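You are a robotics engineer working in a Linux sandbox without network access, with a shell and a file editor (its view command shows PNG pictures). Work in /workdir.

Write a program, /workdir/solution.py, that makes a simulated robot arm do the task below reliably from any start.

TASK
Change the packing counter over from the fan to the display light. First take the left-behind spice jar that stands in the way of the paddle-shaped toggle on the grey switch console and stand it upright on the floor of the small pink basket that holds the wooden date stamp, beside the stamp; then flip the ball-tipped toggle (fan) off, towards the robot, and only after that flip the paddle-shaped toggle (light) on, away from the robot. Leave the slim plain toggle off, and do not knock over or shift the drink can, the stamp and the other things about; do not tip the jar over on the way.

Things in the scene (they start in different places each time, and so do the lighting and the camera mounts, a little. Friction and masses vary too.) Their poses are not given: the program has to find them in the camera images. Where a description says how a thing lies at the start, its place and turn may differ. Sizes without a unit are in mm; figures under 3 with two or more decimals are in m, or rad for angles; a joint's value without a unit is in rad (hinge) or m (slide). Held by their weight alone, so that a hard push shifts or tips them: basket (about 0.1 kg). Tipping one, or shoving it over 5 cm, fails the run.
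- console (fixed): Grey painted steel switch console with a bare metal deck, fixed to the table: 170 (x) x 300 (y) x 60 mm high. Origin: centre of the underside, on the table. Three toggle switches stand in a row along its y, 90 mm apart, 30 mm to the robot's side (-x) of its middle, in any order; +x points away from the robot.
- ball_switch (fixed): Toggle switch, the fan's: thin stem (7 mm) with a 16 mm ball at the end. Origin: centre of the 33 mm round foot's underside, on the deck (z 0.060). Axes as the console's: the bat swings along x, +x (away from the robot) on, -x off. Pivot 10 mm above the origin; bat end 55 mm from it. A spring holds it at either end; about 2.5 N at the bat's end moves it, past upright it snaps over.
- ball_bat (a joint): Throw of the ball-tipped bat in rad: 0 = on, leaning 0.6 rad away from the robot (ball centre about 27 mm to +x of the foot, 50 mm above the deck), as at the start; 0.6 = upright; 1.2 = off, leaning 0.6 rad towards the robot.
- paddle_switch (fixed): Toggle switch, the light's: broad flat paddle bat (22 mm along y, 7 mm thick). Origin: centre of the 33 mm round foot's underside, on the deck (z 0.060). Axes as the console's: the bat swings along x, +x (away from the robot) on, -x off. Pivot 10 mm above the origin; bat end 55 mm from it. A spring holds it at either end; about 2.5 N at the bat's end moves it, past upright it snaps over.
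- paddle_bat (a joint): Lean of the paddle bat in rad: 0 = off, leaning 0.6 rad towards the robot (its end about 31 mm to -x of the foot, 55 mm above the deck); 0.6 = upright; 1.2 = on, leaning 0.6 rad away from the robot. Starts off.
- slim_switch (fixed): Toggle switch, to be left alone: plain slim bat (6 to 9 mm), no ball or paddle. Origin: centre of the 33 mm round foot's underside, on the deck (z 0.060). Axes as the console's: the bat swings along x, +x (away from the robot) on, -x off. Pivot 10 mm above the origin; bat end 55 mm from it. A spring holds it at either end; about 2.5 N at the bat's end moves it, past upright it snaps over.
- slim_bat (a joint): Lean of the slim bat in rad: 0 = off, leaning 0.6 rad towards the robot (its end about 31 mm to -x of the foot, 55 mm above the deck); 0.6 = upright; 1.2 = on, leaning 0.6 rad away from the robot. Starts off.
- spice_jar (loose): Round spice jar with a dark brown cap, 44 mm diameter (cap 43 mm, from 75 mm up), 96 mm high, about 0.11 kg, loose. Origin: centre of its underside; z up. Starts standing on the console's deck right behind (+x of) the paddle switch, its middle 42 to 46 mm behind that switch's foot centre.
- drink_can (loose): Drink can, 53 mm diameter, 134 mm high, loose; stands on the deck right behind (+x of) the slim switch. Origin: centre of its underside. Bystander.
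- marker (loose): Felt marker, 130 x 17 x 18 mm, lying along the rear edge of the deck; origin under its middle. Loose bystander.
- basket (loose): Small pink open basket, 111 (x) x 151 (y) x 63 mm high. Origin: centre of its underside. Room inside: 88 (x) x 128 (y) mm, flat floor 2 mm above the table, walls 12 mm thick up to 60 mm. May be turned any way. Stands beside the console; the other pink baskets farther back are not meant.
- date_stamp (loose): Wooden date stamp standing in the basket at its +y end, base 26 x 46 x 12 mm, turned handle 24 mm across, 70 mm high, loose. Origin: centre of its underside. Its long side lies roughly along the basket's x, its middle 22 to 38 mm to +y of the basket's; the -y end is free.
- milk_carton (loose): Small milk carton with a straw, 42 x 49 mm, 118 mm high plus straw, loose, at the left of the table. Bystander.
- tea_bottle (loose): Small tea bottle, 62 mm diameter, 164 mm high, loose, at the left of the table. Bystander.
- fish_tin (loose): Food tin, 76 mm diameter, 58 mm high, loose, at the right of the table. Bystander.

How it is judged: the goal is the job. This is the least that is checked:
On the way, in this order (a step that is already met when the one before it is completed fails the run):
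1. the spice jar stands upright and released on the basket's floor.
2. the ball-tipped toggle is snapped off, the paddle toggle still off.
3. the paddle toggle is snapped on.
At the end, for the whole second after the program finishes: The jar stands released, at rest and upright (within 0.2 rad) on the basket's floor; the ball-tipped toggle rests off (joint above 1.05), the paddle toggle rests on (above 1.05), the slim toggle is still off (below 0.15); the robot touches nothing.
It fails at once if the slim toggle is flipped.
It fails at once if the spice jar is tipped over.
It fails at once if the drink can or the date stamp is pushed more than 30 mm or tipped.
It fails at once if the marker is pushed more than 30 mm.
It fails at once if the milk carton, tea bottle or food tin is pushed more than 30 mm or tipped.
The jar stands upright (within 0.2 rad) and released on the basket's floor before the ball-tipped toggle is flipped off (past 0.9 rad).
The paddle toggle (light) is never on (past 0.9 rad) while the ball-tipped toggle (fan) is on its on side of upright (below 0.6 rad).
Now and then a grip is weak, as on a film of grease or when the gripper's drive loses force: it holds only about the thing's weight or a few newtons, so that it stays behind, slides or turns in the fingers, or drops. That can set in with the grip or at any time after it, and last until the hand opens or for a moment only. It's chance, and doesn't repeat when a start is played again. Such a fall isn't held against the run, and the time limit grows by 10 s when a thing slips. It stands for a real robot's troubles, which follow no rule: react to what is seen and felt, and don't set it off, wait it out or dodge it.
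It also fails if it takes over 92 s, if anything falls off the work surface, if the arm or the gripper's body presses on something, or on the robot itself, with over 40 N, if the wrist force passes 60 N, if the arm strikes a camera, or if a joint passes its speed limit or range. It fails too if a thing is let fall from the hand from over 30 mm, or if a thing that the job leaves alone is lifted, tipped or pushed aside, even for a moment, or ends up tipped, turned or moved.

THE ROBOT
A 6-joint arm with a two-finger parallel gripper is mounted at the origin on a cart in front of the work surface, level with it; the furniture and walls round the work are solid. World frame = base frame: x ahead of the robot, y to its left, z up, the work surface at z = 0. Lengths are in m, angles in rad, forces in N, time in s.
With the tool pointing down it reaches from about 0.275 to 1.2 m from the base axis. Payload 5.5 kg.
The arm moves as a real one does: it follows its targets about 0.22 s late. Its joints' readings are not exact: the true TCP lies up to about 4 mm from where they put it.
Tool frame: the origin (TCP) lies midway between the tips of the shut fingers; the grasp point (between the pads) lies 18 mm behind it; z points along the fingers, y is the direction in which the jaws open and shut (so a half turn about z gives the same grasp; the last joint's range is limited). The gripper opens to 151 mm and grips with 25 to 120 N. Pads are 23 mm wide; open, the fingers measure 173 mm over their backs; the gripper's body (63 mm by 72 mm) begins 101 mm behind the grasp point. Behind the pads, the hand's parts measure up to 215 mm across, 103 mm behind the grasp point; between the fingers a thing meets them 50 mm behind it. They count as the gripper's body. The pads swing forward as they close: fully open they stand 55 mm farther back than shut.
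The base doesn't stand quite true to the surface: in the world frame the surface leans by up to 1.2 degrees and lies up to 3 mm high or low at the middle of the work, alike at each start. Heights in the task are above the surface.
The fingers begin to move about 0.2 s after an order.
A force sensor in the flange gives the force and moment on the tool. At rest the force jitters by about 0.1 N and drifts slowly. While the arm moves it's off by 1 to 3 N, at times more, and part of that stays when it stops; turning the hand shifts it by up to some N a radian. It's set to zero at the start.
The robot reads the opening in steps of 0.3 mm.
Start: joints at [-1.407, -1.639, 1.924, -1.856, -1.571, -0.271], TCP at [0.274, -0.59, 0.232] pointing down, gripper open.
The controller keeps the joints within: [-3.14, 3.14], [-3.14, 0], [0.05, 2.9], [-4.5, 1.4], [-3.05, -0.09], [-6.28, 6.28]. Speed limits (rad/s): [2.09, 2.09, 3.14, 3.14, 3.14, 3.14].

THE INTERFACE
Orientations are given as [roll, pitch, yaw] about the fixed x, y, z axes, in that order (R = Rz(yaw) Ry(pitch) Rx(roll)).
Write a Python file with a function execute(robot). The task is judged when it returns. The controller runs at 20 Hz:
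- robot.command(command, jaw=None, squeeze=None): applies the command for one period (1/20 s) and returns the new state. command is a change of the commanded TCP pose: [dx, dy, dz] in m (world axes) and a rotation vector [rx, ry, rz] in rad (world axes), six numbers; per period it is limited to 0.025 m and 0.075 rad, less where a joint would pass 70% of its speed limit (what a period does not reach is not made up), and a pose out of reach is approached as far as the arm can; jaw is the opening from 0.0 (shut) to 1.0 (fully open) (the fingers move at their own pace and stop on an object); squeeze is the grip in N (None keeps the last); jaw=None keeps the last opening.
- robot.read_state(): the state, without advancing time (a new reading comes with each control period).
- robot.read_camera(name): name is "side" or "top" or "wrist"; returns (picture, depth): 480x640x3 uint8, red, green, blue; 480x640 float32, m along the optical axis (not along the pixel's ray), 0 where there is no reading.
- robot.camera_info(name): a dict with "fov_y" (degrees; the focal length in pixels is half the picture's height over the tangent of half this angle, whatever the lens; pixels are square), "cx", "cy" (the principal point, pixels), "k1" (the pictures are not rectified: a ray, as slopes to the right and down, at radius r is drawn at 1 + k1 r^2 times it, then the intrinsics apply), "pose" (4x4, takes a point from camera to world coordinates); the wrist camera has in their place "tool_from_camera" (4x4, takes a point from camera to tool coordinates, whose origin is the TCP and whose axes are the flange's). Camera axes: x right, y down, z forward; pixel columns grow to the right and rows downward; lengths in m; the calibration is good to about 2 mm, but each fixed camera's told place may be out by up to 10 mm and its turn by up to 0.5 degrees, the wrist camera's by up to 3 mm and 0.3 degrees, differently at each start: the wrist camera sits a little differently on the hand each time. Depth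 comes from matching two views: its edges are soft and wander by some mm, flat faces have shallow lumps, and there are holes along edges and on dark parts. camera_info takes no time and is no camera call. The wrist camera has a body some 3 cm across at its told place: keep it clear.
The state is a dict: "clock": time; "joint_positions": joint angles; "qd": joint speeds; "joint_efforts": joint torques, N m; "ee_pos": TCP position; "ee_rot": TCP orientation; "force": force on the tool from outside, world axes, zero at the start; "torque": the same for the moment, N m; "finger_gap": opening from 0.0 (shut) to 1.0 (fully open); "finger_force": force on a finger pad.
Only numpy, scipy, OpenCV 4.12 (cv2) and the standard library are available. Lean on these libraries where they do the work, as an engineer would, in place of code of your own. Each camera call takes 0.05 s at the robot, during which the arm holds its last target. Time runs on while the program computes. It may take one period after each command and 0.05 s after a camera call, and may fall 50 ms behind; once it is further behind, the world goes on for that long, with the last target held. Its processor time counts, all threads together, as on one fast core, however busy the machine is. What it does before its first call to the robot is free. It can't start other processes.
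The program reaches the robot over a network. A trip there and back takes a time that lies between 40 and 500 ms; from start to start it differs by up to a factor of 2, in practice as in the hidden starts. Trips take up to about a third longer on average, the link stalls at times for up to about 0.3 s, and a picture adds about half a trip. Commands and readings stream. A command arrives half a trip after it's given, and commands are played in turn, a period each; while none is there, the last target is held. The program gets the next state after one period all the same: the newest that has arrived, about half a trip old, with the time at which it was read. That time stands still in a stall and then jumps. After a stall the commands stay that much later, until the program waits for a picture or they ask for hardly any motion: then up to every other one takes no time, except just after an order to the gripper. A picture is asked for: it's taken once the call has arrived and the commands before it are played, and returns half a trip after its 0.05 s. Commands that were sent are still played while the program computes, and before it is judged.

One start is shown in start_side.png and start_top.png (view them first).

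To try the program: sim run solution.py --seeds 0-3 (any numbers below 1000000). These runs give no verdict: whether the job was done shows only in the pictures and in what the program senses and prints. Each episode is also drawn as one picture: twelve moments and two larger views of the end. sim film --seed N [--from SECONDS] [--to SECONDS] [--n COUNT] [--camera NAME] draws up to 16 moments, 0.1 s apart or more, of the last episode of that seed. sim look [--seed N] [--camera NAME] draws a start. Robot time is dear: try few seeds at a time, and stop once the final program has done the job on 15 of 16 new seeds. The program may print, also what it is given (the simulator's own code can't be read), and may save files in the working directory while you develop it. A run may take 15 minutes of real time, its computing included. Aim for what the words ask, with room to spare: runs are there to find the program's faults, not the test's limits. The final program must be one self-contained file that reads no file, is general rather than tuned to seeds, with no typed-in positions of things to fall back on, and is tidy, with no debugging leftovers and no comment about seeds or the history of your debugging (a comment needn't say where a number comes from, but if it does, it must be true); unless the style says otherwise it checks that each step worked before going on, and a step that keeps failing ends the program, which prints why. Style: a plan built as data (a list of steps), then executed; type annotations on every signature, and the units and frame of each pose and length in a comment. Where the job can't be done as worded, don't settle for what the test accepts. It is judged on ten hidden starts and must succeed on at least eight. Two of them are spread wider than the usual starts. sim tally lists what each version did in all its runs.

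View /workdir/start_side.png

View /workdir/start_top.png

```bash
cd /workdir; ls -la; sim --help; sim run --help; sim look --help; sim film --help; nproc; python3 -V; python3 -c "import matplotlib"
```

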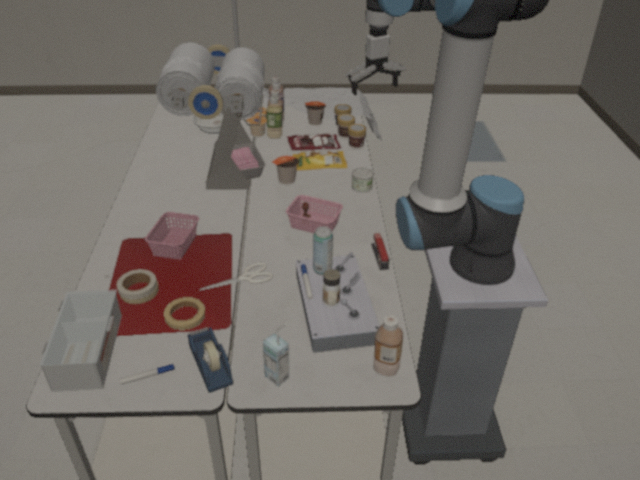

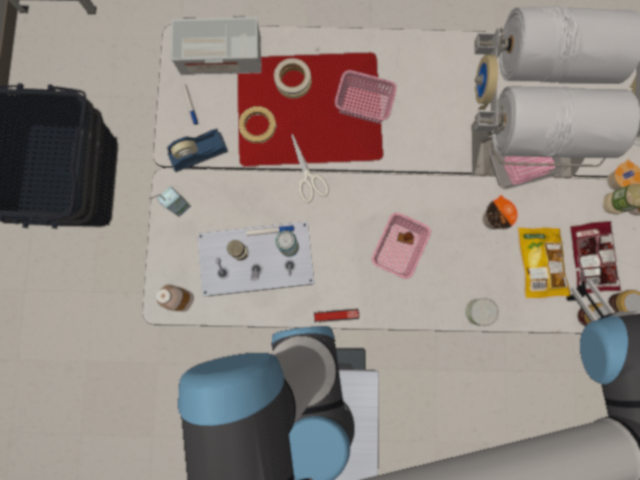

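```text
total 796
drwxr-xr-x  3 agent agent   4096 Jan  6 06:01 .
drwxr-xr-x 23 root  root    4096 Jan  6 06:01 ..
drwxr-xr-x  2 agent agent   4096 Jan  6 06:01 pics
-rw-r--r--  1 agent agent 453210 Jan  1  1970 start_side.png
-rw-r--r--  1 agent agent 347532 Jan  1  1970 start_top.png
usage: sim [-h] {run,look,film,tally} ...

positional arguments:
  {run,look,film,tally}

options:
  -h, --help            show this help message and exit
usage: sim run [-h] [--seeds SEEDS] [--film] program

positional arguments:
  program

options:
  -h, --help     show this help message and exit
  --seeds SEEDS
  --film
usage: sim look [-h] [--seed SEED] [--camera CAMERA]

options:
  -h, --help       show this help message and exit
  --seed SEED
  --camera CAMERA
usage: sim film [-h] [--seed SEED] [--from START] [--to STOP] [--n N]
                [--camera CAMERA]

options:
  -h, --help       show this help message and exit
  --seed SEED
  --from START
  --to STOP
  --n N
  --camera CAMERA
4
Python 3.13.15
Traceback (most recent call last):
  File "<string>", line 1, in <module>
    import matplotlib
ModuleNotFoundError: No module named 'matplotlib'
```

```bash
cd /workdir; for s in 1 2 3 4 5 6; do sim look --seed $s --camera top; done; sim look --seed 1 --camera wrist; ls pics; sim tally
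```

```text
picture: /workdir/pics/look_1.png
picture: /workdir/pics/look_2.png
picture: /workdir/pics/look_3.png
picture: /workdir/pics/look_4.png
picture: /workdir/pics/look_5.png
picture: /workdir/pics/look_6.png
picture: /workdir/pics/look_7.png
look_1.png
look_2.png
look_3.png
look_4.png
look_5.png
look_6.png
look_7.png
no runs yet
```

```bash
cd /workdir; python3 -c "
import cv2,numpy as np
I=[cv2.imread(f'pics/look_{i}.png') for i in range(1,7)]
print(I[0].shape)
cv2.imwrite('m.png',np.vstack([np.hstack(I[:3]),np.hstack(I[3:])]))"
```

View /workdir/m.png

View /workdir/pics/look_7.png

```text
(480, 640, 3)
```

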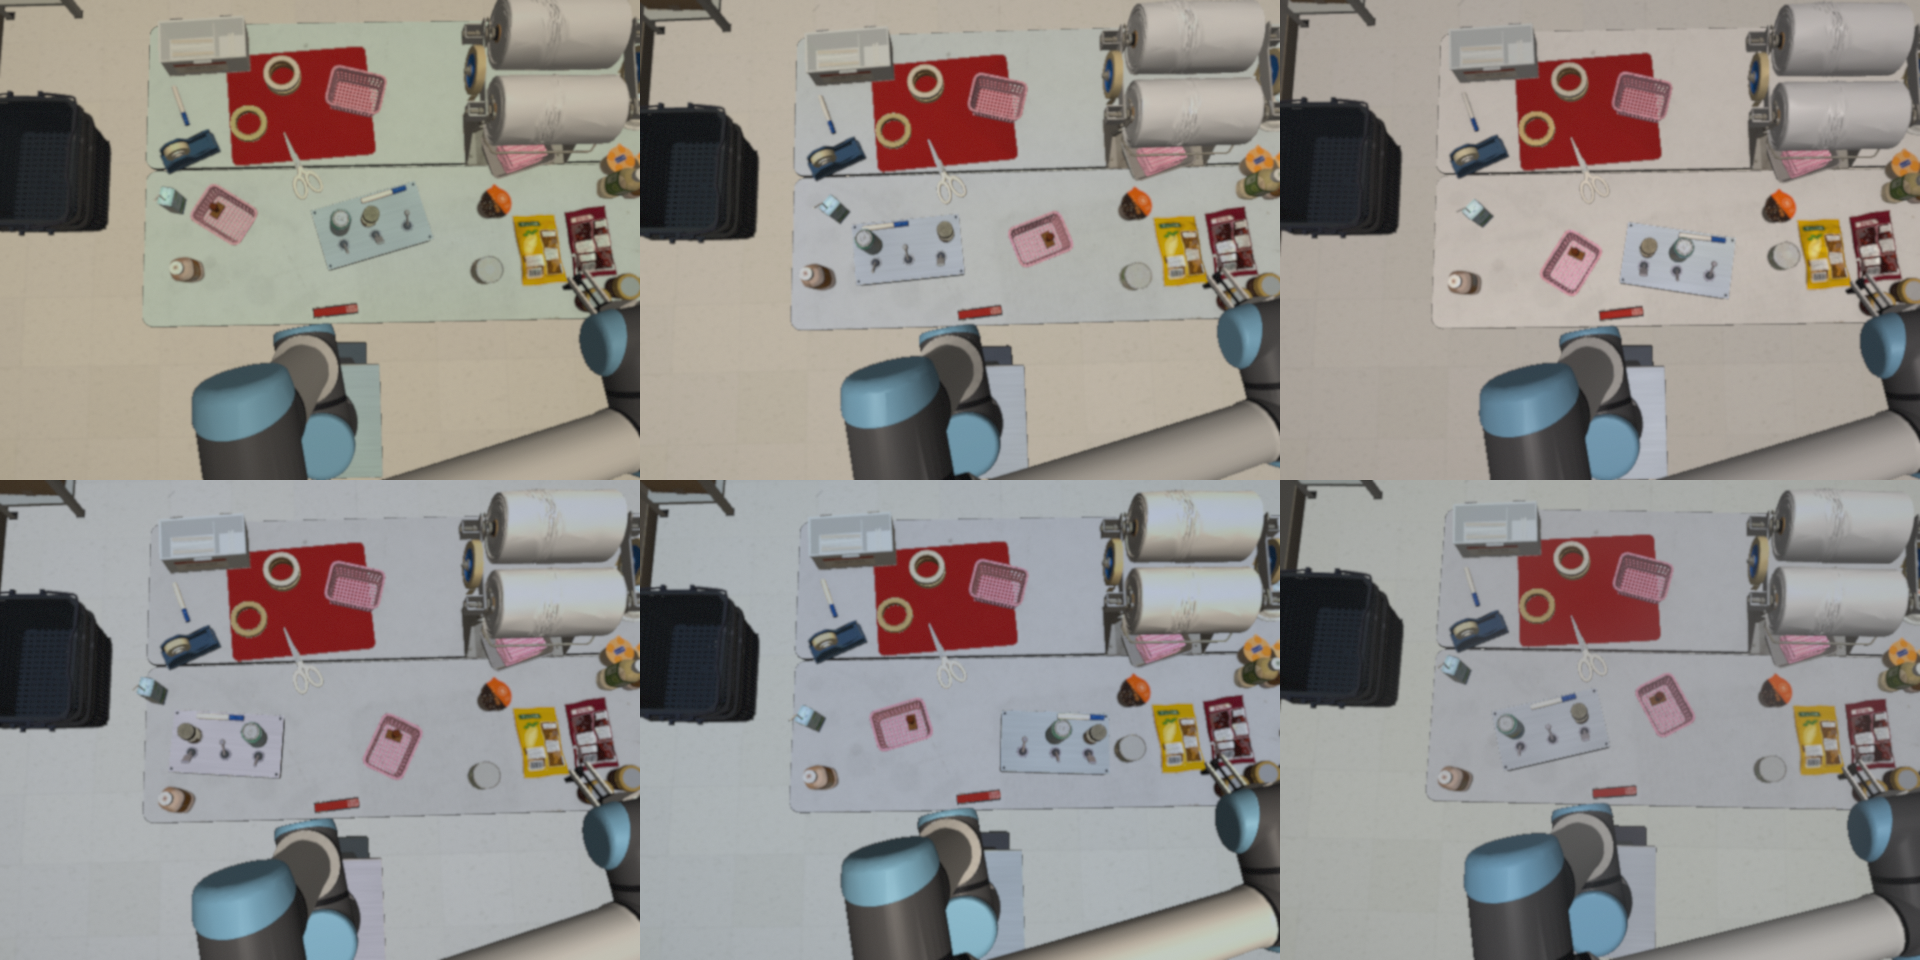

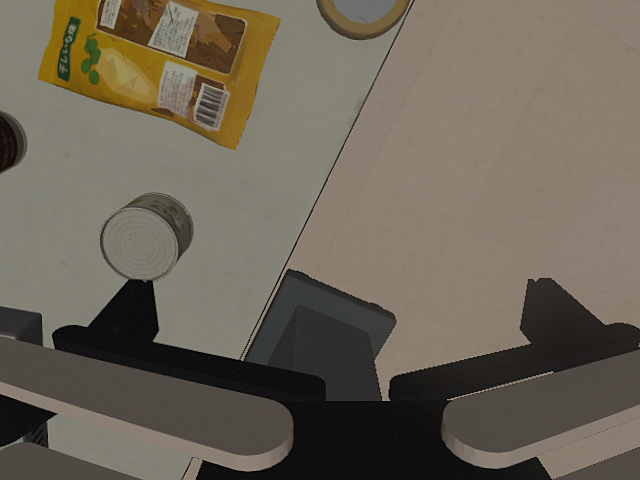

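```bash
cd /workdir; mkdir -p data; cat > probe.py <<'E'
import numpy as np, pickle, time
def execute(robot):
    d={}
    s=robot.read_state(); print(s)
    for n in ['top','side','wrist']:
        d[n]=(robot.read_camera(n),robot.camera_info(n)); print(n,d[n][1], robot.read_state()['clock'])
    d['s']=s
    pickle.dump(d,open('data/p0_%d.pkl'%int(time.time()*10),'wb'))
E
sim run probe.py --seeds 1-3; ls data
```

```text
seed 1: ran (2.29 s)
  peaks (forces smoothed over 0.04 s; joint_speed as a share of its limit): {'wrist_N': 0.04, 'joint_speed': 0.0}
  printed:
    {'clock': 0.0, 'joint_positions': array([-1.40699962, -1.63869868,  1.92420042, -1.85630165, -1.57079994,
           -0.27099871]), 'qd': array([ 2.90021672e-06,  2.17975471e-04, -1.90696817e-03,  7.28841474e-04,
            1.25660659e-04,  9.75809869e-04]), 'joint_efforts': array([ 3.07414639e-01, -3.95032966e+01, -4.73037426e+01, -4.55711011e+00,
            3.55983885e-02,  9.26715575e-03]), 'ee_pos': array([ 0.27379667, -0.58953955,  0.23200997]), 'ee_rot': array([ 3.14158821e+00, -2.49083068e-06, -1.13600091e+00]), 'force': array([0., 0., 0.]), 'torque': array([0.01313589, 0.00875675, 0.00494975]), 'finger_force': 0.0, 'finger_gap': 0.9993103448275863}
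    top {'fov_y': 52.34887452191901, 'cx': 330.4831562950194, 'cy': 250.17853074902163, 'k1': -0.017566878398436982, 'pose': array([[-1.90235684e-02, -9.93536347e-01,  1.11909033e-01,
             3.05405971e-01],
           [-9.99818741e-01,  1.89898959e-02, -1.36689973e-03,
            -1.65295061e-02],
           [-7.67076327e-04, -1.11914752e-01, -9.93717515e-01,
             1.36751761e+00],
           [ 0.00000000e+00,  0.00000000e+00,  0.00000000e+00,
             1.00000000e+00]])} 0.2417
    side {'fov_y': 44.09154029984407, 'cx': 323.95365584633197, 'cy': 234.18290610155063, 'k1': -0.04158109238406904, 'pose': array([[-0.99723689,  0.03871157, -0.06340339,  0.57320089],
           [ 0.0739588 ,  0.59752432, -0.7984327 ,  1.35114054],
           [ 0.00697649, -0.80091579, -0.59873636,  1.10728864],
           [ 0.        ,  0.        ,  0.        ,  1.        ]])} 0.5667
    wrist {'fov_y': 54.847081140998455, 'cx': 311.50379474311046, 'cy': 232.12942579513992, 'k1': -0.06520372910939849, 'tool_from_camera': array([[ 7.15432572e-04, -9.46054465e-01, -3.24006848e-01,
             8.88589604e-02],
           [ 9.99999738e-01,  7.12963116e-04,  1.26325865e-04,
            -1.37468606e-02],
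           [ 1.11493783e-04, -3.24006853e-01,  9.46054727e-01,
            -2.23513941e-01],
           [ 0.00000000e+00,  0.00000000e+00,  0.00000000e+00,
             1.00000000e+00]])} 0.9
seed 2: ran (2.22 s)
  peaks (forces smoothed over 0.04 s; joint_speed as a share of its limit): {'wrist_N': 0.04, 'joint_speed': 0.0}
  printed:
    {'clock': 0.0, 'joint_positions': array([-1.4069966 , -1.6386986 ,  1.92420186, -1.85629963, -1.57080238,
           -0.27099691]), 'qd': array([-0.0001094 , -0.00034425, -0.00056536,  0.00109122, -0.00031067,
           -0.00047206]), 'joint_efforts': array([ 3.05269512e-01, -3.95121631e+01, -4.73091141e+01, -4.55880442e+00,
            2.53958721e-02, -7.34543126e-03]), 'ee_pos': array([ 0.27379722, -0.58953729,  0.23200871]), 'ee_rot': array([ 3.14158681e+00,  1.57738395e-06, -1.13599969e+00]), 'force': array([0., 0., 0.]), 'torque': array([-0.00020165,  0.00190836,  0.00143908]), 'finger_force': 0.0, 'finger_gap': 0.9993103448275863}
    top {'fov_y': 52.34887452191901, 'cx': 330.4831562950194, 'cy': 250.17853074902163, 'k1': -0.017566878398436982, 'pose': array([[-0.0299061 , -0.99053945,  0.13392991,  0.29558524],
           [-0.99949843,  0.03103118,  0.00632049, -0.02605462],
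           [-0.01041669, -0.13367372, -0.99097065,  1.40095099],
           [ 0.        ,  0.        ,  0.        ,  1.        ]])} 0.2083
    side {'fov_y': 44.09154029984407, 'cx': 323.95365584633197, 'cy': 234.18290610155063, 'k1': -0.04158109238406904, 'pose': array([[-0.9977592 ,  0.04792078, -0.04669236,  0.57933559],
           [ 0.06616805,  0.60327889, -0.79478071,  1.34856322],
           [-0.009918  , -0.79608931, -0.60509788,  1.10300246],
           [ 0.        ,  0.        ,  0.        ,  1.        ]])} 0.525
    wrist {'fov_y': 54.847081140998455, 'cx': 311.50379474311046, 'cy': 232.12942579513992, 'k1': -0.06520372910939849, 'tool_from_camera': array([[ 7.15432572e-04, -9.46054465e-01, -3.24006848e-01,
             8.88589606e-02],
           [ 9.99999738e-01,  7.12963116e-04,  1.26325865e-04,
            -1.37487681e-02],
           [ 1.11493783e-04, -3.24006853e-01,  9.46054727e-01,
            -2.23513148e-01],
           [ 0.00000000e+00,  0.00000000e+00,  0.00000000e+00,
             1.00000000e+00]])} 0.8333
seed 3: ran (2.37 s)
  peaks (forces smoothed over 0.04 s; joint_speed as a share of its limit): {'wrist_N': 0.04, 'joint_speed': 0.0}
  printed:
    {'clock': 0.0, 'joint_positions': array([-1.40699878, -1.638699  ,  1.92419962, -1.85629988, -1.57079692,
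           -0.27099989]), 'qd': array([-0.00025769,  0.00050916, -0.00103945,  0.00127048, -0.00103421,
           -0.00026059]), 'joint_efforts': array([ 2.96850728e-01, -3.95270598e+01, -4.73113801e+01, -4.54751957e+00,
            3.01424572e-02, -1.54229324e-03]), 'ee_pos': array([ 0.27379831, -0.58953885,  0.23201049]), 'ee_rot': array([ 3.14159129e+00, -2.67843006e-06, -1.13599888e+00]), 'force': array([0., 0., 0.]), 'torque': array([-0.01034115,  0.00161971,  0.00788332]), 'finger_force': 0.0, 'finger_gap': 0.9993103448275863}
    top {'fov_y': 52.34887452191901, 'cx': 330.4831562950194, 'cy': 250.17853074902163, 'k1': -0.017566878398436982, 'pose': array([[-0.01229643, -0.99280553,  0.1191049 ,  0.3102979 ],
           [-0.99991397,  0.01275281,  0.00307034, -0.02621594],
           [-0.00456717, -0.1190569 , -0.99287693,  1.39484656],
           [ 0.        ,  0.        ,  0.        ,  1.        ]])} 0.2583
    side {'fov_y': 44.09154029984407, 'cx': 323.95365584633197, 'cy': 234.18290610155063, 'k1': -0.04158109238406904, 'pose': array([[-0.99901298, -0.00678626, -0.04389765,  0.55495117],
           [ 0.0309147 ,  0.60340891, -0.79683246,  1.34789903],
           [ 0.03189575, -0.79740306, -0.60260354,  1.10068833],
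           [ 0.        ,  0.        ,  0.        ,  1.        ]])} 0.6083
    wrist {'fov_y': 54.847081140998455, 'cx': 311.50379474311046, 'cy': 232.12942579513992, 'k1': -0.06520372910939849, 'tool_from_camera': array([[ 7.15432572e-04, -9.46054465e-01, -3.24006848e-01,
             8.88587531e-02],
           [ 9.99999738e-01,  7.12963116e-04,  1.26325865e-04,
            -1.37484260e-02],
           [ 1.11493783e-04, -3.24006853e-01,  9.46054727e-01,
            -2.23513911e-01],
           [ 0.00000000e+00,  0.00000000e+00,  0.00000000e+00,
             1.00000000e+00]])} 0.9667
3 run
p0_17992153593.pkl
p0_17992153594.pkl
p0_17992153597.pkl
```

```bash
cd /workdir; cat > viz.py <<'E'
import numpy as np, cv2, pickle, glob
from scipy.spatial.transform import Rotation as Rot
def cloud(depth, info, T):
    f=240/np.tan(np.radians(info['fov_y'])/2)
    u,v=np.meshgrid(np.arange(640.),np.arange(480.))
    xd=(u-info['cx'])/f; yd=(v-info['cy'])/f
    x,y=xd.copy(),yd.copy()
    for _ in range(5):
        s=1+info['k1']*(x*x+y*y); x,y=xd/s,yd/s
    P=np.stack([x*depth,y*depth,depth],-1)@T[:3,:3].T+T[:3,3]
    P[depth<=0]=np.nan
    return P
def col(z,lo,hi):
    c=cv2.applyColorMap(np.uint8(np.clip(np.nan_to_num((z-lo)/(hi-lo)),0,1)*255),cv2.COLORMAP_TURBO); c[np.isnan(z)]=0; return c
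E
python3 -c "
from viz import *
out=[]
for f in sorted(glob.glob('data/p0*')):
    d=pickle.load(open(f,'rb')); (im,dp),info=d['top']; P=cloud(dp,info,info['pose'])
    a=np.hstack([im[150:340,130:550,::-1],col(P[150:340,130:550,2],-0.02,0.2)])
    out.append(cv2.resize(a,None,fx=2.2,fy=2.2,interpolation=cv2.INTER_NEAREST))
    for u,v in [(160,180),(160,310),(450,310),(450,180),(300,300)]: print(P[v,u].round(3))
cv2.imwrite('m.png',np.vstack(out))
"
```

View /workdir/m.png

```text
[ 0.703  0.492 -0.042]
[0.312 0.464 0.003]
[ 0.302 -0.358  0.003]
[ 0.68  -0.374  0.   ]
[0.336 0.066 0.005]
[ 0.674  0.471 -0.01 ]
[ 0.301  0.462 -0.006]
[ 0.285 -0.351 -0.011]
[ 0.66  -0.37  -0.019]
[ 0.321  0.07  -0.011]
[nan nan nan]
[0.327 0.476 0.002]
[ 0.303 -0.35   0.006]
[ 0.681 -0.375  0.004]
[0.344 0.074 0.009]
```

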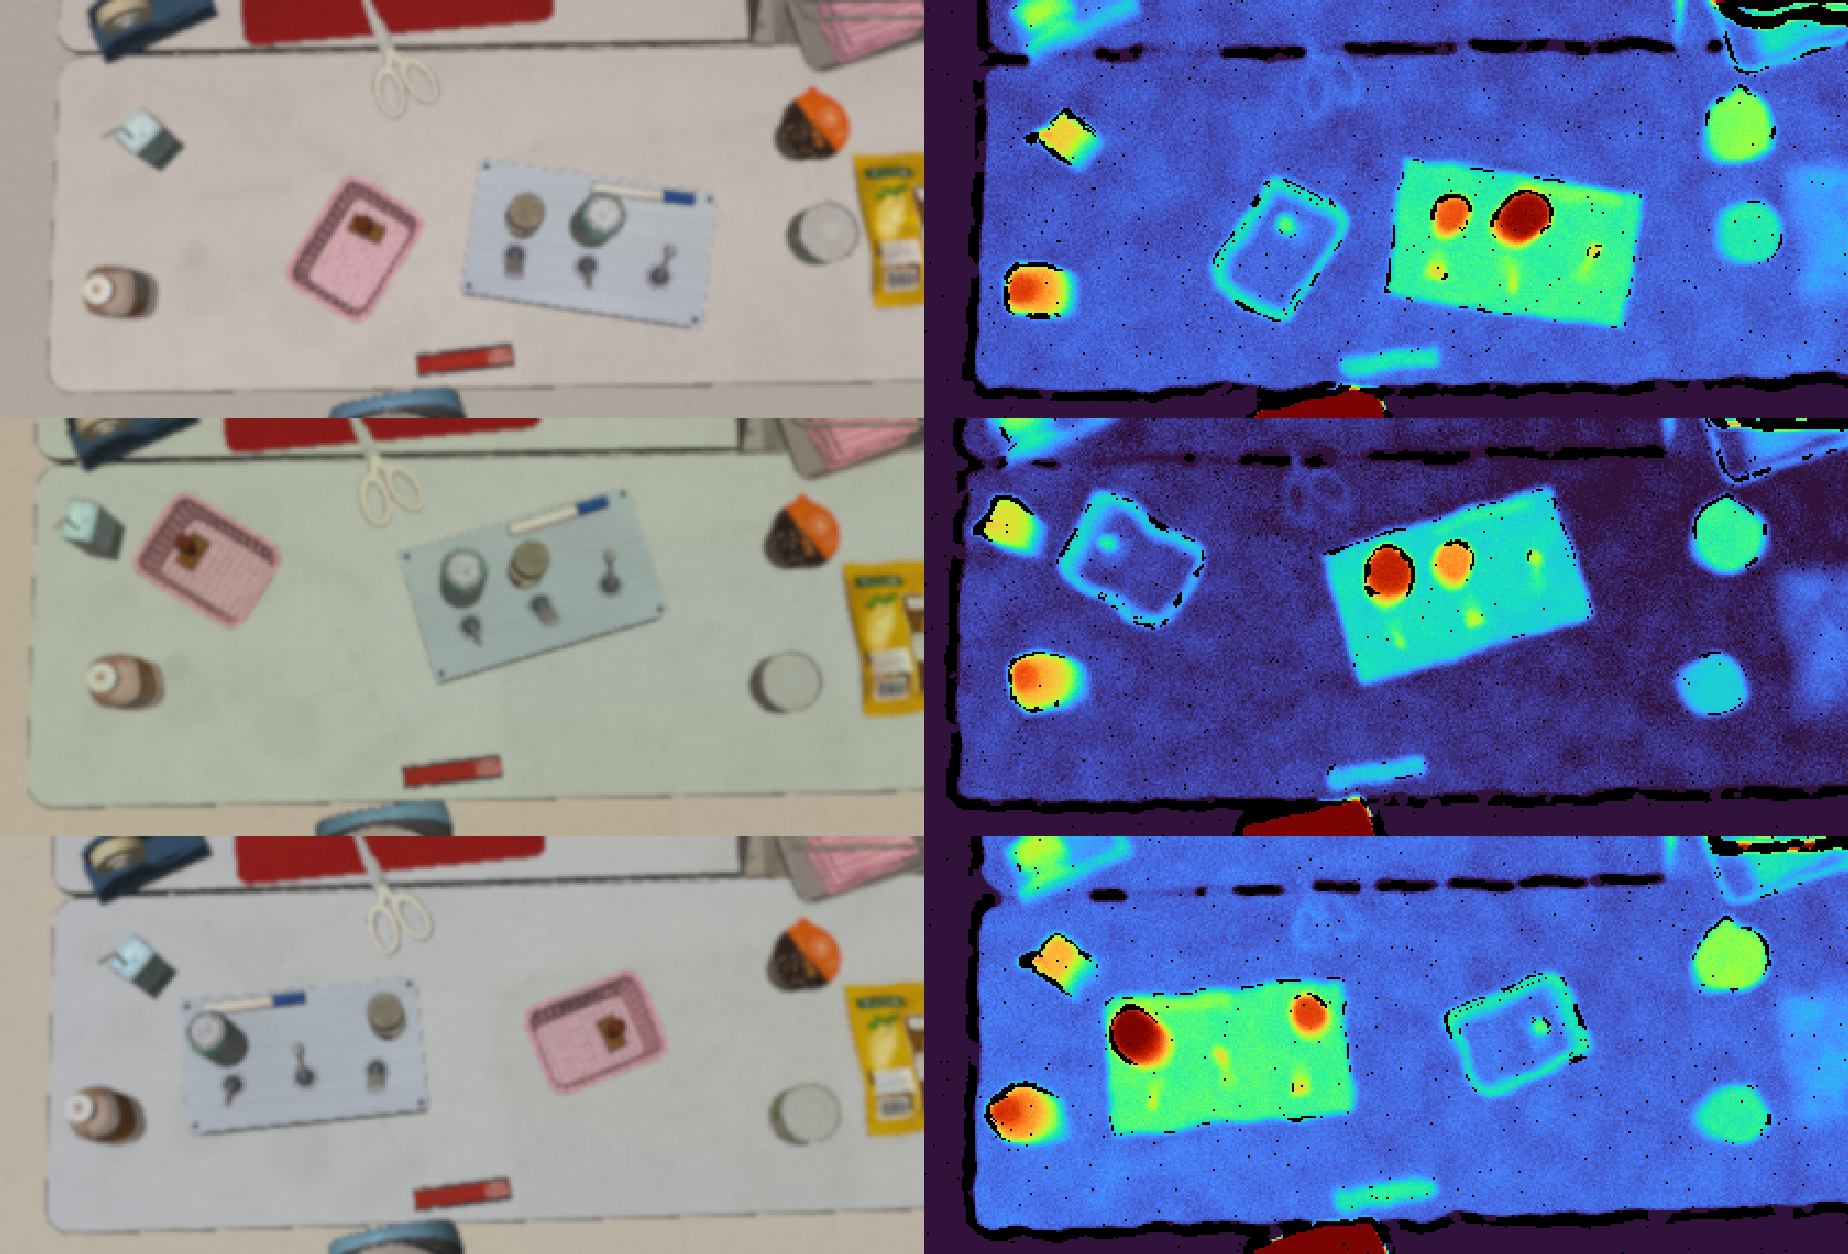

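```bash
cd /workdir; cat > base.py <<'E'
from __future__ import annotations
import numpy as np, cv2, pickle, time
from scipy.spatial.transform import Rotation as Rot
from viz import cloud
def down(yaw): return Rot.from_euler('xyz',[np.pi,0,yaw])
class Arm:
    def __init__(s,r):
        s.r=r; s.st=r.read_state(); s.p=s.st['ee_pos'].copy(); s.R=Rot.from_euler('xyz',s.st['ee_rot'])
    def move(s,p,R,v=0.3,w=1.0,jaw=None):
        p=np.array(p); p0,R0=s.p,s.R; rv=(R*R0.inv()).as_rotvec()
        n=int(max(1.5*np.linalg.norm(p-p0)/v,1.5*np.linalg.norm(rv)/w,0.4)*20)
        t=np.linspace(0,1,n+1); u=3*t**2-2*t**3
        for d in np.diff(u): s.st=s.r.command(np.r_[(p-p0)*d,rv*d],jaw=jaw)
        s.p,s.R=p,R
    def wait(s,T,jaw=None,log=False):
        for i in range(int(T*20)):
            s.st=s.r.command(np.zeros(6),jaw=jaw)
            if log: print(round(s.st['clock'],2),((s.st['ee_pos']-s.p)*1e3).round(1),s.st['force'].round(1),round(s.st['finger_gap'],3))
    def pic(s):
        im,dp=s.r.read_camera('wrist'); st=s.r.read_state()
        return dict(im=im,dp=dp,st=st,info=s.r.camera_info('wrist'))
def coarse(im,dp,info):
    P=cloud(dp,info,info['pose']); ok=(P[...,0]>0.28)&(P[...,0]<0.68)&(abs(P[...,1])<0.5)
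    z0=np.median(P[ok][:,2]); h=P[...,2]-z0
    m=cv2.morphologyEx(np.uint8(ok&(h>0.04)),cv2.MORPH_OPEN,np.ones((9,9)))
    n,l,st,_=cv2.connectedComponentsWithStats(m); k=1+np.argmax(st[1:,4])
    (c,(a,b),an)=cv2.minAreaRect(np.float32(P[(l==k)&(h<0.07)][:,:2])*1000)
    yaw=(np.radians(an)+np.pi/4)%(np.pi/2)-np.pi/4
    f=im.astype(float); pink=ok&(f[...,0]>1.2*f[...,1])&(f[...,2]>1.0*f[...,1])&(f[...,1]>60)&(P[...,1]>-0.4)
    return np.array(c)/1e3,yaw,np.median(P[pink][:,:2],0)
E
cat > probe.py <<'E'
import sys; sys.path.insert(0,'/workdir')
from base import *
def execute(robot):
    d={}; im,dp=robot.read_camera('top'); info=robot.camera_info('top'); d['top']=dict(im=im,dp=dp,info=info)
    c,yaw,b=coarse(im,dp,info); print(c,yaw,b)
    A=Arm(robot); d['w0']=A.pic(); A.move(A.p+[0,0,0.07],A.R)
    ex=np.array([np.cos(yaw),np.sin(yaw)]); ey=np.array([-ex[1],ex[0]])
    A.move([*(c-0.03*ex),0.27],down(yaw)); A.wait(1,log=True); d['w1']=A.pic()
    A.move([*(c+0.03*ey),0.27],down(yaw-np.pi/2)); A.wait(1); d['w2']=A.pic()
    A.wait(1.5,jaw=0.45,log=True); d['w3']=A.pic()
    A.wait(1.5,jaw=0.0); d['w4']=A.pic();  d['side']=robot.read_camera('side')
    A.move([*(b+[-0.03,0]),0.23],down(0),jaw=1.0); A.wait(1); d['w5']=A.pic()
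    pickle.dump(d,open('data/p1_%d.pkl'%int(c[1]*1e4),'wb'))
E
sim run probe.py --seeds 1-2; ls data pics
```

```text
seed 1: ran (17.27 s, 0.05 s of it while the program computed)
  peaks (forces smoothed over 0.04 s; joint_speed as a share of its limit): {'wrist_N': 1.7, 'joint_speed': 0.33}
  printed:
    [ 0.52349615 -0.13374719] 0.2705859551836478 [0.59688625 0.28176511]
    3.56 [-13.7 -28.9   2.1] [ 0.8  5.5 -0.7] 0.999
    3.61 [-10.7 -22.7   1.6] [ 1.7  6.4 -1.7] 0.999
    3.67 [ -7.7 -16.4   1.2] [ 1.1  6.5 -0.6] 0.999
    3.71 [ -5.9 -12.6   0.9] [ 2.   6.6 -0.7] 0.999
    3.76 [-4.2 -8.9  0.6] [ 2.   7.  -1.3] 0.999
    3.82 [-2.7 -5.7  0.4] [ 2.4  6.6 -0.8] 0.999
    3.87 [-1.8 -3.8  0.3] [ 1.1  6.3 -0.4] 0.999
    3.91 [-1.2 -2.7  0.2] [0.8 6.1 0.5] 0.999
    3.97 [-0.8 -1.6  0.1] [ 1.5  6.  -0.5] 0.999
    4.02 [-0.5 -1.   0.1] [ 0.9  6.1 -0.2] 0.999
    4.07 [-0.3 -0.7  0. ] [ 1.6  6.6 -0.2] 0.999
    4.11 [-0.2 -0.5  0. ] [ 1.9  6.5 -0.7] 0.999
    4.17 [-0.1 -0.3  0. ] [ 0.9  6.1 -0.6] 0.999
    4.22 [-0.1 -0.2  0. ] [ 1.1  5.6 -0.5] 0.999
    4.27 [-0.1 -0.1  0. ] [ 1.1  5.9 -0.4] 0.999
    4.32 [-0.  -0.1  0. ] [ 1.2  5.9 -0.3] 0.999
    4.37 [-0. -0.  0.] [ 1.   5.9 -0.3] 0.999
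    4.42 [-0. -0.  0.] [ 1.1  5.9 -0.3] 0.999
    4.47 [-0. -0.  0.] [ 0.9  6.2 -0.7] 0.999
    4.52 [-0. -0.  0.] [ 1.1  5.9 -0.6] 0.999
    8.62 [-0. -0.  0.] [-0.3 -0.8  0.6] 0.999
    8.67 [0. 0. 0.] [-0.4 -0.5  0.7] 0.999
    8.72 [-0. -0.  0.] [-0.3 -0.6  0.4] 0.999
    8.77 [ 0. -0.  0.] [ 0.1 -1.   0.7] 0.999
    8.82 [ 0. -0.  0.] [-0.4 -1.   0.8] 0.999
    8.87 [ 0. -0.  0.] [-0.3 -0.6  0.8] 0.999
    8.92 [ 0. -0.  0.] [-0.4 -0.5  0.5] 0.999
    8.97 [ 0. -0.  0.] [ 0.1 -0.9  0.4] 0.997
    9.02 [ 0. -0.  0.] [-0.1 -0.6  0.4] 0.964
    9.07 [ 0. -0.  0.] [-0.3 -0.4  0.5] 0.927
    9.12 [ 0. -0.  0.] [-0.  -0.8  0.6] 0.883
    9.16 [ 0. -0.  0.] [-0.  -0.7  0.6] 0.842
    9.22 [-0. -0. -0.] [ 0.  -0.7  0.6] 0.778
    9.27 [0. 0. 0.] [ 0.2 -0.5  0.6] 0.718
    9.32 [0. 0. 0.] [-0.3 -0.5  0.4] 0.652
    9.37 [-0. -0.  0.] [ 0.2 -0.8  0.3] 0.583
    9.42 [-0.  0. -0.] [-0.1 -0.7  0.4] 0.526
    9.47 [ 0. -0.  0.] [ 0.1 -0.7  0.4] 0.472
    9.52 [-0.  0. -0.] [-0.1 -0.6  0.7] 0.451
    9.57 [-0.  0. -0.] [ 0.  -1.   0.6] 0.451
    9.62 [ 0. -0.  0.] [-0.  -0.4  0.7] 0.449
    9.67 [-0.  0.  0.] [-0.1 -0.5  0.5] 0.449
    9.72 [0. 0. 0.] [ 0.1 -0.8  0.6] 0.449
    9.77 [0. 0. 0.] [ 0.1 -0.8  0.7] 0.449
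    9.82 [ 0. -0.  0.] [-0.1 -0.6  0.6] 0.449
    9.86 [0. 0. 0.] [-0.2 -0.5  0.6] 0.449
    9.92 [ 0. -0.  0.] [-0.2 -1.   0.5] 0.449
    9.97 [ 0. -0.  0.] [-0.2 -0.7  0.6] 0.449
    10.01 [ 0. -0.  0.] [-0.2 -0.7  0.5] 0.449
    10.07 [ 0. -0.  0.] [-0.2 -0.5  0.3] 0.449
seed 2: ran (18.61 s, 0.05 s of it while the program computed)
  peaks (forces smoothed over 0.04 s; joint_speed as a share of its limit): {'wrist_N': 1.7, 'joint_speed': 0.5}
  printed:
    [0.48585114 0.1593118 ] 0.0753232170856335 [ 0.50866882 -0.21291965]
    4.82 [ -4.6 -20.3   0.9] [0.8 2.8 0. ] 0.999
    4.87 [ -3.6 -15.7   0.7] [ 0.2  1.6 -0.2] 0.999
    4.92 [ -2.5 -11.1   0.5] [-1.1  1.1 -0.3] 0.999
    4.97 [-1.8 -8.   0.4] [-0.7  1.4 -1.1] 0.999
    5.03 [-1.2 -5.5  0.2] [ 0.1  1.6 -0.8] 0.999
    5.08 [-0.8 -3.7  0.2] [ 0.   1.7 -0.2] 0.999
    5.12 [-0.6 -2.5  0.1] [-0.1  0.8 -0.4] 0.999
    5.17 [-0.4 -1.7  0.1] [-0.3  0.9 -0.3] 0.999
    5.22 [-0.2 -1.1  0.1] [-0.7  1.1 -0.1] 0.999
    5.28 [-0.2 -0.7  0. ] [-0.5  1.   0.3] 0.999
    5.33 [-0.1 -0.4  0. ] [-0.3  1.1  0.3] 0.999
    5.38 [-0.1 -0.3  0. ] [-0.8  1.7  0.2] 0.999
    5.42 [-0.  -0.2  0. ] [-0.8  1.5  0.4] 0.999
    5.47 [-0.  -0.1  0. ] [-0.8  1.3  0.5] 0.999
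    5.53 [-0.  -0.1  0. ] [-1.2  1.2  0.2] 0.999
    5.58 [-0. -0.  0.] [-1.   1.3  0.4] 0.999
    5.62 [-0. -0. -0.] [-0.8  1.2  0.4] 0.999
    5.67 [-0. -0.  0.] [-1.1  1.2  0.5] 0.999
    5.72 [ 0. -0.  0.] [-1.   1.2  0.4] 0.999
    5.78 [ 0. -0.  0.] [-0.8  1.1  0.3] 0.999
    9.81 [0. 0. 0.] [-0.4 -1.  -0.4] 0.999
    9.86 [ 0.  0. -0.] [-0.3 -1.4 -0.2] 0.999
    9.91 [ 0.  0. -0.] [-0.5 -1.5 -0.1] 0.999
    9.96 [0. 0. 0.] [-0.4 -1.3 -0.4] 0.999
    10.01 [0. 0. 0.] [-0.4 -1.3 -0.2] 0.999
    10.06 [0. 0. 0.] [-0.3 -1.5 -0.1] 0.999
    10.11 [ 0.  0. -0.] [-0.5 -1.2 -0.4] 0.999
    10.16 [0. 0. 0.] [-0.6 -1.2 -0.3] 0.987
    10.21 [0. 0. 0.] [-0.7 -1.4 -0.3] 0.954
    10.25 [0. 0. 0.] [-0.5 -1.6 -0.5] 0.921
    10.31 [ 0.  0. -0.] [-0.5 -1.3 -0.3] 0.867
    10.36 [0. 0. 0.] [-0.3 -1.6 -0.3] 0.815
    10.41 [ 0.  0. -0.] [-0.5 -1.1 -0. ] 0.757
    10.46 [ 0.  0. -0.] [-0.5 -1.5 -0.3] 0.695
    10.51 [ 0.  0. -0.] [-0.4 -1.4 -0.1] 0.629
    10.56 [0. 0. 0.] [-0.3 -1.2 -0.5] 0.563
    10.61 [ 0.  0. -0.] [-0.5 -1.5 -0.5] 0.507
    10.66 [ 0.  0. -0.] [-0.4 -1.1 -0.5] 0.457
    10.71 [-0.  0. -0.] [-0.2 -1.3 -0.5] 0.451
    10.76 [ 0.  0. -0.] [-0.7 -1.  -0.4] 0.451
    10.81 [0. 0. 0.] [-0.5 -0.9 -0.2] 0.449
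    10.86 [ 0.  0. -0.] [-0.6 -1.1 -0.1] 0.449
    10.9 [0. 0. 0.] [-0.3 -1.3 -0.2] 0.449
    10.96 [0. 0. 0.] [-0.4 -1.6 -0.5] 0.449
    11.0 [0. 0. 0.] [-0.4 -1.2 -0.3] 0.449
    11.05 [0. 0. 0.] [-0.3 -1.4 -0.4] 0.449
    11.11 [ 0.  0. -0.] [-0.5 -1.3 -0. ] 0.449
    11.16 [ 0.  0. -0.] [-0.6 -1.4 -0.1] 0.449
    11.21 [0. 0. 0.] [-0.4 -1.7 -0.1] 0.449
    11.26 [ 0.  0. -0.] [-0.4 -1.4 -0.1] 0.449
seed 1 drawn, picture: /workdir/pics/film_5_1.png
seed 2 drawn, picture: /workdir/pics/film_5_2.png
2 run
data:
p0_17992153593.pkl
p0_17992153594.pkl
p0_17992153597.pkl
p1_-1337.pkl
p1_1593.pkl

pics:
film_5_1.png
film_5_2.png
look_1.png
look_2.png
look_3.png
look_4.png
look_5.png
look_6.png
look_7.png
```

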